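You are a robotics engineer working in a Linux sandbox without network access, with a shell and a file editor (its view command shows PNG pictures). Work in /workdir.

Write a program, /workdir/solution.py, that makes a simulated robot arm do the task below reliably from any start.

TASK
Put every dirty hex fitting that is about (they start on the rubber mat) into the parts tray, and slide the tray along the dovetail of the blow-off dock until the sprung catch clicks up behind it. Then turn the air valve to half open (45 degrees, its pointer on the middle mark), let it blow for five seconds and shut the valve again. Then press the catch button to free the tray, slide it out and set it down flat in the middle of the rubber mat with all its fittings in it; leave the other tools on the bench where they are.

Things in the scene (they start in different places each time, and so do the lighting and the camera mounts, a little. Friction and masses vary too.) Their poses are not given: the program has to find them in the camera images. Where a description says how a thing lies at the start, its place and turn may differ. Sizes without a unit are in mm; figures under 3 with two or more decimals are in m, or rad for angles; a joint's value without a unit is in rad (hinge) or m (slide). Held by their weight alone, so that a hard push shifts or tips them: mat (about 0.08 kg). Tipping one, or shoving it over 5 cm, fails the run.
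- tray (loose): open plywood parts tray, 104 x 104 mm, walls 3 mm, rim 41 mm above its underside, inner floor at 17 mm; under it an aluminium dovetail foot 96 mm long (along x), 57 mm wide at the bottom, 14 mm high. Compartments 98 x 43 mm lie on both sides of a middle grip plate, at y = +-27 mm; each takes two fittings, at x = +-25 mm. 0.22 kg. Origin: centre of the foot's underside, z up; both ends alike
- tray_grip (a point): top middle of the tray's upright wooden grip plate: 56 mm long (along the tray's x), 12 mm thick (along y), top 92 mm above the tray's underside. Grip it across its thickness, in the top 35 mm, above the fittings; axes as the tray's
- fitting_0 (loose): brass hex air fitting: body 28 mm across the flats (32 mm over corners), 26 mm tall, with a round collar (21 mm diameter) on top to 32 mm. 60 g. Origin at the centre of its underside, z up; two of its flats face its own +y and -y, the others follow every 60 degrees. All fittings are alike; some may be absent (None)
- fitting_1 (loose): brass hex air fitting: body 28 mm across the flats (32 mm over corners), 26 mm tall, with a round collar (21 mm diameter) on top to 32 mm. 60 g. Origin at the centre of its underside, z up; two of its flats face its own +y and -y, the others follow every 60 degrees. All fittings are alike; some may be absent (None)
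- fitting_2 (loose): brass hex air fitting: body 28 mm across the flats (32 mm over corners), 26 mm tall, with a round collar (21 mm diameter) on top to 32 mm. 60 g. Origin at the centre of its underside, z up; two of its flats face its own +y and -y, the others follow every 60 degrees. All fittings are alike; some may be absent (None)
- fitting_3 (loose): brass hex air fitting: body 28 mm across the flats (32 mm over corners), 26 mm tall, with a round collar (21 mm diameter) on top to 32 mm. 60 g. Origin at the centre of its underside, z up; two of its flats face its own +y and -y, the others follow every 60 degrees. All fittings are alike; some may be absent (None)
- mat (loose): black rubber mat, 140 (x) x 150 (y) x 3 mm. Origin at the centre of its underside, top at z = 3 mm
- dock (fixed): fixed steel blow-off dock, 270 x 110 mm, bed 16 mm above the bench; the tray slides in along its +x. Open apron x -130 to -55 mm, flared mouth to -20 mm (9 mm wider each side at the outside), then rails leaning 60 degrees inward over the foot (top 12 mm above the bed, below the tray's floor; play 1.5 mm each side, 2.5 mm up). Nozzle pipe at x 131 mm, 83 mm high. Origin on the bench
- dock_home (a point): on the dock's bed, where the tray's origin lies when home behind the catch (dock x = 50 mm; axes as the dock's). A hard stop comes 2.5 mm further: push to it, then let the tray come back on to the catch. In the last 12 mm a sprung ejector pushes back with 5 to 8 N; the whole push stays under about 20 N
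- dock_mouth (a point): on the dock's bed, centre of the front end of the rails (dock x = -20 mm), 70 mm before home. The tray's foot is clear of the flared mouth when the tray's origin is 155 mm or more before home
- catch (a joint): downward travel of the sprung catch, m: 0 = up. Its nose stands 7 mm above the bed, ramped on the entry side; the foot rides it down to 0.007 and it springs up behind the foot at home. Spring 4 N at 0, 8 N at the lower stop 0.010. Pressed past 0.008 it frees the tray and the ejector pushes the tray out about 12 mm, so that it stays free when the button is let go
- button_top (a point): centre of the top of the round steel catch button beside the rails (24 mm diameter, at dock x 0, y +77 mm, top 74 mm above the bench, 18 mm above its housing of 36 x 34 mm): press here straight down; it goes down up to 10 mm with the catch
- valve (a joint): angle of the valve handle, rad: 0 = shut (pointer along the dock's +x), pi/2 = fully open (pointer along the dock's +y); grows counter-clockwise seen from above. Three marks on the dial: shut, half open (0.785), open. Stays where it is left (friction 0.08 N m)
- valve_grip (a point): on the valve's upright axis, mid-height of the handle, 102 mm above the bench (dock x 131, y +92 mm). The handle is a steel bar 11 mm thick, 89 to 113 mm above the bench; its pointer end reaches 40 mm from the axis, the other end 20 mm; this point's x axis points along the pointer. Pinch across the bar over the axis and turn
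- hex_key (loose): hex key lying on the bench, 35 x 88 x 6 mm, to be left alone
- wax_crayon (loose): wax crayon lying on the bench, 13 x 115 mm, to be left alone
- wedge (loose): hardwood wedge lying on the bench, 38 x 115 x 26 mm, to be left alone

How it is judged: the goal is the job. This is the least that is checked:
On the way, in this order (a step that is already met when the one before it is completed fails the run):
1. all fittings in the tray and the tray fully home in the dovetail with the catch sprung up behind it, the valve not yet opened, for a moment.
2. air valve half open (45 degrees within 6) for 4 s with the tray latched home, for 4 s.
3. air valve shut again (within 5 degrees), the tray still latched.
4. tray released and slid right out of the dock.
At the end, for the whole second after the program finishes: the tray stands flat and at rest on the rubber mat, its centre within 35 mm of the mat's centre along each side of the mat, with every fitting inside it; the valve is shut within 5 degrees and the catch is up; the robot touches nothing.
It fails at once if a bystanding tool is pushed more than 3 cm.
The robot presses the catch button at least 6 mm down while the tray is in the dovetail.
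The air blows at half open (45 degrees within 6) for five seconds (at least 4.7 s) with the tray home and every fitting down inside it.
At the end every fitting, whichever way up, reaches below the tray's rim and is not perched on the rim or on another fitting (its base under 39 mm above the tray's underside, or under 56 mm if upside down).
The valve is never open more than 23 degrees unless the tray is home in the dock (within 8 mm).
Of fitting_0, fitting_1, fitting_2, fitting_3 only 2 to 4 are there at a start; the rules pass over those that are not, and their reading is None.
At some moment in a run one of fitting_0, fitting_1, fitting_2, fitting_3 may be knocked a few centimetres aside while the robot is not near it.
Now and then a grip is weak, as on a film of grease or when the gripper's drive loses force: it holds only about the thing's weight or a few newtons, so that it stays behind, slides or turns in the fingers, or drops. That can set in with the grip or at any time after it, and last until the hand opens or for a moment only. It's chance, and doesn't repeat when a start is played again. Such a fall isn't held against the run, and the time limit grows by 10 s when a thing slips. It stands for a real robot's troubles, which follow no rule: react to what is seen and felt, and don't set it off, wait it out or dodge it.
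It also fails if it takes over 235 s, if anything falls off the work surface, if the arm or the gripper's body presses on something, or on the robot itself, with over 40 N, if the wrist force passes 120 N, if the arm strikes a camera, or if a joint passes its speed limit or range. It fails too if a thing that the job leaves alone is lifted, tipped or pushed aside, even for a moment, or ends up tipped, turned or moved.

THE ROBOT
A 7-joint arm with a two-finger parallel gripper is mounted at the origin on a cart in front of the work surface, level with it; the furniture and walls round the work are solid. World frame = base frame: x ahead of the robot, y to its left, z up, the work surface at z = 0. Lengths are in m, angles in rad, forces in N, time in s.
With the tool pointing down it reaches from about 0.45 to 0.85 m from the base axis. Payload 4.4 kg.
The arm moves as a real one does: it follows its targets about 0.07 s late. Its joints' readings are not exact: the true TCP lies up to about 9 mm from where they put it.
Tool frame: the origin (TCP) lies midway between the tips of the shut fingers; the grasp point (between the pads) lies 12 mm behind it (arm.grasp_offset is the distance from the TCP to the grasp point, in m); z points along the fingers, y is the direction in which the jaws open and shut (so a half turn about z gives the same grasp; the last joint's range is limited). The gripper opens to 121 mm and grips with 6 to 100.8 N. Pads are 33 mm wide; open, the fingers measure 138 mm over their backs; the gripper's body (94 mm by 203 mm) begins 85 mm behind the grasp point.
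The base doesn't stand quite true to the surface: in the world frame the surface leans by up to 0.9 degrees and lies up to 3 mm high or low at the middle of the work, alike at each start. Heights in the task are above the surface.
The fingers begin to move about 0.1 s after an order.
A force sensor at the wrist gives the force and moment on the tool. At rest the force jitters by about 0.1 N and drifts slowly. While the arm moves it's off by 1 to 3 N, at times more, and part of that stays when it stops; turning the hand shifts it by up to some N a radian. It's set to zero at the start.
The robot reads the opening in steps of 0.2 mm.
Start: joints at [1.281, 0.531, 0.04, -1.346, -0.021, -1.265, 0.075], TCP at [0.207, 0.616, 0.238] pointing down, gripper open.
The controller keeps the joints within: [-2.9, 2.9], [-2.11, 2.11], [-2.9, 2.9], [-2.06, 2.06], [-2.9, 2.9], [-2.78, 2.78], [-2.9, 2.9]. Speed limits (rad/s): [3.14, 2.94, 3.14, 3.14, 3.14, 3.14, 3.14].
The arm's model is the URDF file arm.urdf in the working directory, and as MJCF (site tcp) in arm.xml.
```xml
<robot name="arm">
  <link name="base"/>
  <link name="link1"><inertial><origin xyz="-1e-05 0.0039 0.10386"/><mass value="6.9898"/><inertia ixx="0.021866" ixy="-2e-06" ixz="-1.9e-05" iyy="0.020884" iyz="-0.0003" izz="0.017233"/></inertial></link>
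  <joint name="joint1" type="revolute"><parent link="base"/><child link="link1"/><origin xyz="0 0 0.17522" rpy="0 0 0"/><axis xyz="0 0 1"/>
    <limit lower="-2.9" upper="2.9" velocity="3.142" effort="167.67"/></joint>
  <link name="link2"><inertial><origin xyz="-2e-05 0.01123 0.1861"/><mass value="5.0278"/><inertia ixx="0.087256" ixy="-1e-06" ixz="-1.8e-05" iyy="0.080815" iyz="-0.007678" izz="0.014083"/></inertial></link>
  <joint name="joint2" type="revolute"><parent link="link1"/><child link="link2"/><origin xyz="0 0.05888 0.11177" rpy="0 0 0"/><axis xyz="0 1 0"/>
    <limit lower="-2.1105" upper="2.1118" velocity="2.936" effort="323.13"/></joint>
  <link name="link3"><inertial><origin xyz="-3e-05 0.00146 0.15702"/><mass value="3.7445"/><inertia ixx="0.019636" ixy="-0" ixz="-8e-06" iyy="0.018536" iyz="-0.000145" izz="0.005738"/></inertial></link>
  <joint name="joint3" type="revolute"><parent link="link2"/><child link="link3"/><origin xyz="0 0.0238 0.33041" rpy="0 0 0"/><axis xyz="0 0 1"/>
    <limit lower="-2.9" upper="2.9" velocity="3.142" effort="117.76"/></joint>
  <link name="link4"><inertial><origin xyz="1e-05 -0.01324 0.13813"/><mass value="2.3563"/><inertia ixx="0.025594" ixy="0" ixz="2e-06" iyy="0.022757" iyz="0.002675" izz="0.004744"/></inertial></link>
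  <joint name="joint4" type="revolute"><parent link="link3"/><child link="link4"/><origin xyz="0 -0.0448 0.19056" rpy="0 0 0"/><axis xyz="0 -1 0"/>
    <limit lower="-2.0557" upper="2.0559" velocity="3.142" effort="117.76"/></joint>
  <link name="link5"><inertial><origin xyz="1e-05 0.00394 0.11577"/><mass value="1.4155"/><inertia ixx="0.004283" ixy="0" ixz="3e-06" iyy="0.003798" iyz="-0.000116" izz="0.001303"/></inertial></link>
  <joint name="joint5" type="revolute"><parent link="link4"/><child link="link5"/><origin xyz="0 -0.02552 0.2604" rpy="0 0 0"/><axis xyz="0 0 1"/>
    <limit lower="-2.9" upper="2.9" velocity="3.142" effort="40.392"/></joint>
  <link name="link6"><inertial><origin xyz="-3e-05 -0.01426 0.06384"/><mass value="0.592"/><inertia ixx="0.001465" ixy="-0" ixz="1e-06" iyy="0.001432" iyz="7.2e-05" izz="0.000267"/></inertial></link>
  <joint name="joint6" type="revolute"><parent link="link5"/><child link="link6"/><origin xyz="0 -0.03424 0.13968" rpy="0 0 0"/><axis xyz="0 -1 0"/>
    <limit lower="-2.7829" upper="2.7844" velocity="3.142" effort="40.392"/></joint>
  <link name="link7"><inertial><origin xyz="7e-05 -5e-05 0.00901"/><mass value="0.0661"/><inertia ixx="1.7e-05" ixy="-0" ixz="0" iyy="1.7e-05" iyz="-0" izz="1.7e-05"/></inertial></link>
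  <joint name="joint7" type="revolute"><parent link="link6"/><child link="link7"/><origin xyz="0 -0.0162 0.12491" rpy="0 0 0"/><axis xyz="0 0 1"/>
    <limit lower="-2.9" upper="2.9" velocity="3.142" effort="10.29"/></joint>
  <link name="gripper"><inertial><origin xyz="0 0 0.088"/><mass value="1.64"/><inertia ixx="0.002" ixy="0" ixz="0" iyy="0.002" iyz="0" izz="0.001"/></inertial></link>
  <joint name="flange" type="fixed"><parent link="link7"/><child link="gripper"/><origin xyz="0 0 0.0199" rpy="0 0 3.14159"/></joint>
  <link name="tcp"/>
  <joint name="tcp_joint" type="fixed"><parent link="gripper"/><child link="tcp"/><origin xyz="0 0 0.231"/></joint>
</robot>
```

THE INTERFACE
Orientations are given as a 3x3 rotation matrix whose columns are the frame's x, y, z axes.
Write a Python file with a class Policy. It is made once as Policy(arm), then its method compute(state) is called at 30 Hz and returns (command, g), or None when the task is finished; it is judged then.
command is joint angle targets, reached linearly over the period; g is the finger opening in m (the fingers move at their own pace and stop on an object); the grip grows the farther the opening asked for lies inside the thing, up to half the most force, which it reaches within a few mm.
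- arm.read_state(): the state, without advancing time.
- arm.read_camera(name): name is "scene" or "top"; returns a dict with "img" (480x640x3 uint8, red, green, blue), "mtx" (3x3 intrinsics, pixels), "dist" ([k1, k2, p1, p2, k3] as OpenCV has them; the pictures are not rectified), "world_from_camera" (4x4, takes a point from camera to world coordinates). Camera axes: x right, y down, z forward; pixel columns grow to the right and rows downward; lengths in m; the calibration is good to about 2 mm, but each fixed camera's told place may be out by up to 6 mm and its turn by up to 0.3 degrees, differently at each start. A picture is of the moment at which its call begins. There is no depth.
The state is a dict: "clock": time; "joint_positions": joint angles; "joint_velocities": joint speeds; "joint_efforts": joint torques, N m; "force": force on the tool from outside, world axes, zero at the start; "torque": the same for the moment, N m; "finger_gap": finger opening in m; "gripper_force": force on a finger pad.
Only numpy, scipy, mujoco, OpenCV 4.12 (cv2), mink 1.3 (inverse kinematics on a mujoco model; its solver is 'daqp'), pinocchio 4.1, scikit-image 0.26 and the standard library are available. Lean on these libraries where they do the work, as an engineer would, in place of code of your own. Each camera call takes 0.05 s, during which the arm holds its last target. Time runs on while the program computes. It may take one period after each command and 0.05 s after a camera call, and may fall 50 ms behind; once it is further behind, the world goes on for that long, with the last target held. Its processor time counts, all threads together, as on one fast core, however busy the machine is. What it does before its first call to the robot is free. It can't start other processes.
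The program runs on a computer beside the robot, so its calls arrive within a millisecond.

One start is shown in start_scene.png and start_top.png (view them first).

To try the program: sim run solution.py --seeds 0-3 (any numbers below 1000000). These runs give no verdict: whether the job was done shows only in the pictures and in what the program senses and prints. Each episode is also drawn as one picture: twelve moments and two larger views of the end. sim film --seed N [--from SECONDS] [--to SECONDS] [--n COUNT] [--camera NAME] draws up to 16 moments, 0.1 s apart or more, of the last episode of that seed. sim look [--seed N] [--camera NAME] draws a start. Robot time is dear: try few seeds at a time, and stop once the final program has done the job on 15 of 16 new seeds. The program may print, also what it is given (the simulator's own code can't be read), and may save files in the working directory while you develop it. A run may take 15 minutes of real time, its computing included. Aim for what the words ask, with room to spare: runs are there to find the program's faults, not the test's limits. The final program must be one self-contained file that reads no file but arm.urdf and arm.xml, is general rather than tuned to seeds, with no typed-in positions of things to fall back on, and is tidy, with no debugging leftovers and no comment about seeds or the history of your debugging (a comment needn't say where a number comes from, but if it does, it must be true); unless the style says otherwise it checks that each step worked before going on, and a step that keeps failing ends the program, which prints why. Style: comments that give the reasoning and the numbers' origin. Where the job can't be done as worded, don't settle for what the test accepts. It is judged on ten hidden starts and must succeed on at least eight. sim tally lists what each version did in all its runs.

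View /workdir/start_scene.png

View /workdir/start_top.png

```bash
cd /workdir; ls -la; cat arm.xml; sim --help; sim run --help; sim film --help; sim look --help; nproc; python3 -V
```

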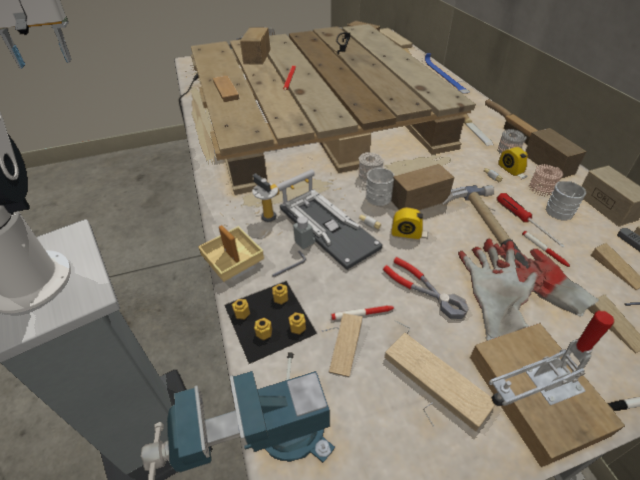

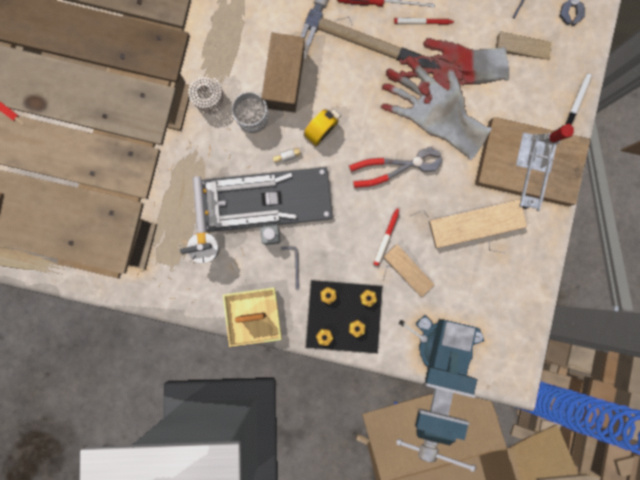

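```text
total 768
drwxr-xr-x  3 agent agent   4096 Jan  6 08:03 .
drwxr-xr-x 23 root  root    4096 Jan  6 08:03 ..
-rw-r--r--  1 agent agent   3484 Jan  1  1970 arm.urdf
-rw-r--r--  1 agent agent   2417 Jan  1  1970 arm.xml
drwxr-xr-x  2 agent agent   4096 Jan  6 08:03 pics
-rw-r--r--  1 agent agent 374827 Jan  1  1970 start_scene.png
-rw-r--r--  1 agent agent 388149 Jan  1  1970 start_top.png
<mujoco model="arm">
  <compiler angle="radian" eulerseq="XYZ"/>
  <worldbody>
    <body name="link1" pos="0 0 0.17522" euler="0 0 0">
      <joint name="joint1" axis="0 0 1" range="-2.9 2.9" armature="4.79"/>
      <inertial pos="-1e-05 0.0039 0.10386" mass="6.9898" fullinertia="0.021866 0.020884 0.017233 -2e-06 -1.9e-05 -0.0003"/>
      <body name="link2" pos="0 0.05888 0.11177" euler="0 0 0">
        <joint name="joint2" axis="0 1 0" range="-2.1105 2.1118" armature="12.2"/>
        <inertial pos="-2e-05 0.01123 0.1861" mass="5.0278" fullinertia="0.087256 0.080815 0.014083 -1e-06 -1.8e-05 -0.007678"/>
        <body name="link3" pos="0 0.0238 0.33041" euler="0 0 0">
          <joint name="joint3" axis="0 0 1" range="-2.9 2.9" armature="2.65"/>
          <inertial pos="-3e-05 0.00146 0.15702" mass="3.7445" fullinertia="0.019636 0.018536 0.005738 -0 -8e-06 -0.000145"/>
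          <body name="link4" pos="0 -0.0448 0.19056" euler="0 0 0">
            <joint name="joint4" axis="0 -1 0" range="-2.0557 2.0559" armature="1.63"/>
            <inertial pos="1e-05 -0.01324 0.13813" mass="2.3563" fullinertia="0.025594 0.022757 0.004744 0 2e-06 0.002675"/>
            <body name="link5" pos="0 -0.02552 0.2604" euler="0 0 0">
              <joint name="joint5" axis="0 0 1" range="-2.9 2.9" armature="0.284"/>
              <inertial pos="1e-05 0.00394 0.11577" mass="1.4155" fullinertia="0.004283 0.003798 0.001303 0 3e-06 -0.000116"/>
              <body name="link6" pos="0 -0.03424 0.13968" euler="0 0 0">
                <joint name="joint6" axis="0 -1 0" range="-2.7829 2.7844" armature="0.27"/>
                <inertial pos="-3e-05 -0.01426 0.06384" mass="0.592" fullinertia="0.001465 0.001432 0.000267 -0 1e-06 7.2e-05"/>
                <body name="link7" pos="0 -0.0162 0.12491" euler="0 0 0">
                  <joint name="joint7" axis="0 0 1" range="-2.9 2.9" armature="0.0303"/>
                  <inertial pos="7e-05 -5e-05 0.00901" mass="0.0661" fullinertia="1.7e-05 1.7e-05 1.7e-05 -0 0 -0"/>
                  <body name="gripper" pos="0 0 0.0199" euler="0 0 3.14159">
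                    <inertial pos="0 0 0.088" mass="1.64" diaginertia="0.002 0.002 0.001"/>
                    <site name="tcp" pos="0 0 0.231"/>
                  </body>
                </body>
              </body>
            </body>
          </body>
        </body>
      </body>
    </body>
  </worldbody>
</mujoco>usage: sim [-h] {run,look,film,tally} ...

positional arguments:
  {run,look,film,tally}

options:
  -h, --help            show this help message and exit
usage: sim run [-h] [--seeds SEEDS] [--film] program

positional arguments:
  program

options:
  -h, --help     show this help message and exit
  --seeds SEEDS
  --film
usage: sim film [-h] [--seed SEED] [--from START] [--to STOP] [--n N]
                [--camera CAMERA]

options:
  -h, --help       show this help message and exit
  --seed SEED
  --from START
  --to STOP
  --n N
  --camera CAMERA
usage: sim look [-h] [--seed SEED] [--camera CAMERA]

options:
  -h, --help       show this help message and exit
  --seed SEED
  --camera CAMERA
4
Python 3.13.15
```

```bash
cd /workdir; for s in 1 2 3; do sim look --seed $s; done; sim look --seed 1 --camera top; ls -la pics .; sim tally
```

```text
picture: /workdir/pics/look_1.png
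picture: /workdir/pics/look_2.png
picture: /workdir/pics/look_3.png
picture: /workdir/pics/look_4.png
.:
total 768
drwxr-xr-x  3 agent agent   4096 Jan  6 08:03 .
drwxr-xr-x 23 root  root    4096 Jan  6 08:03 ..
-rw-r--r--  1 agent agent   3484 Jan  1  1970 arm.urdf
-rw-r--r--  1 agent agent   2417 Jan  1  1970 arm.xml
drwxr-xr-x  2 agent agent   4096 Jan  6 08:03 pics
-rw-r--r--  1 agent agent 374827 Jan  1  1970 start_scene.png
-rw-r--r--  1 agent agent 388149 Jan  1  1970 start_top.png

pics:
total 1452
drwxr-xr-x 2 agent agent   4096 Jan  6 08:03 .
drwxr-xr-x 3 agent agent   4096 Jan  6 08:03 ..
-rw-r--r-- 1 agent agent 362121 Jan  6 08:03 look_1.png
-rw-r--r-- 1 agent agent 366702 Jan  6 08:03 look_2.png
-rw-r--r-- 1 agent agent 359822 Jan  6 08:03 look_3.png
-rw-r--r-- 1 agent agent 383424 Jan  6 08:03 look_4.png
no runs yet
```

View /workdir/pics/look_1.png

View /workdir/pics/look_2.png

View /workdir/pics/look_4.png

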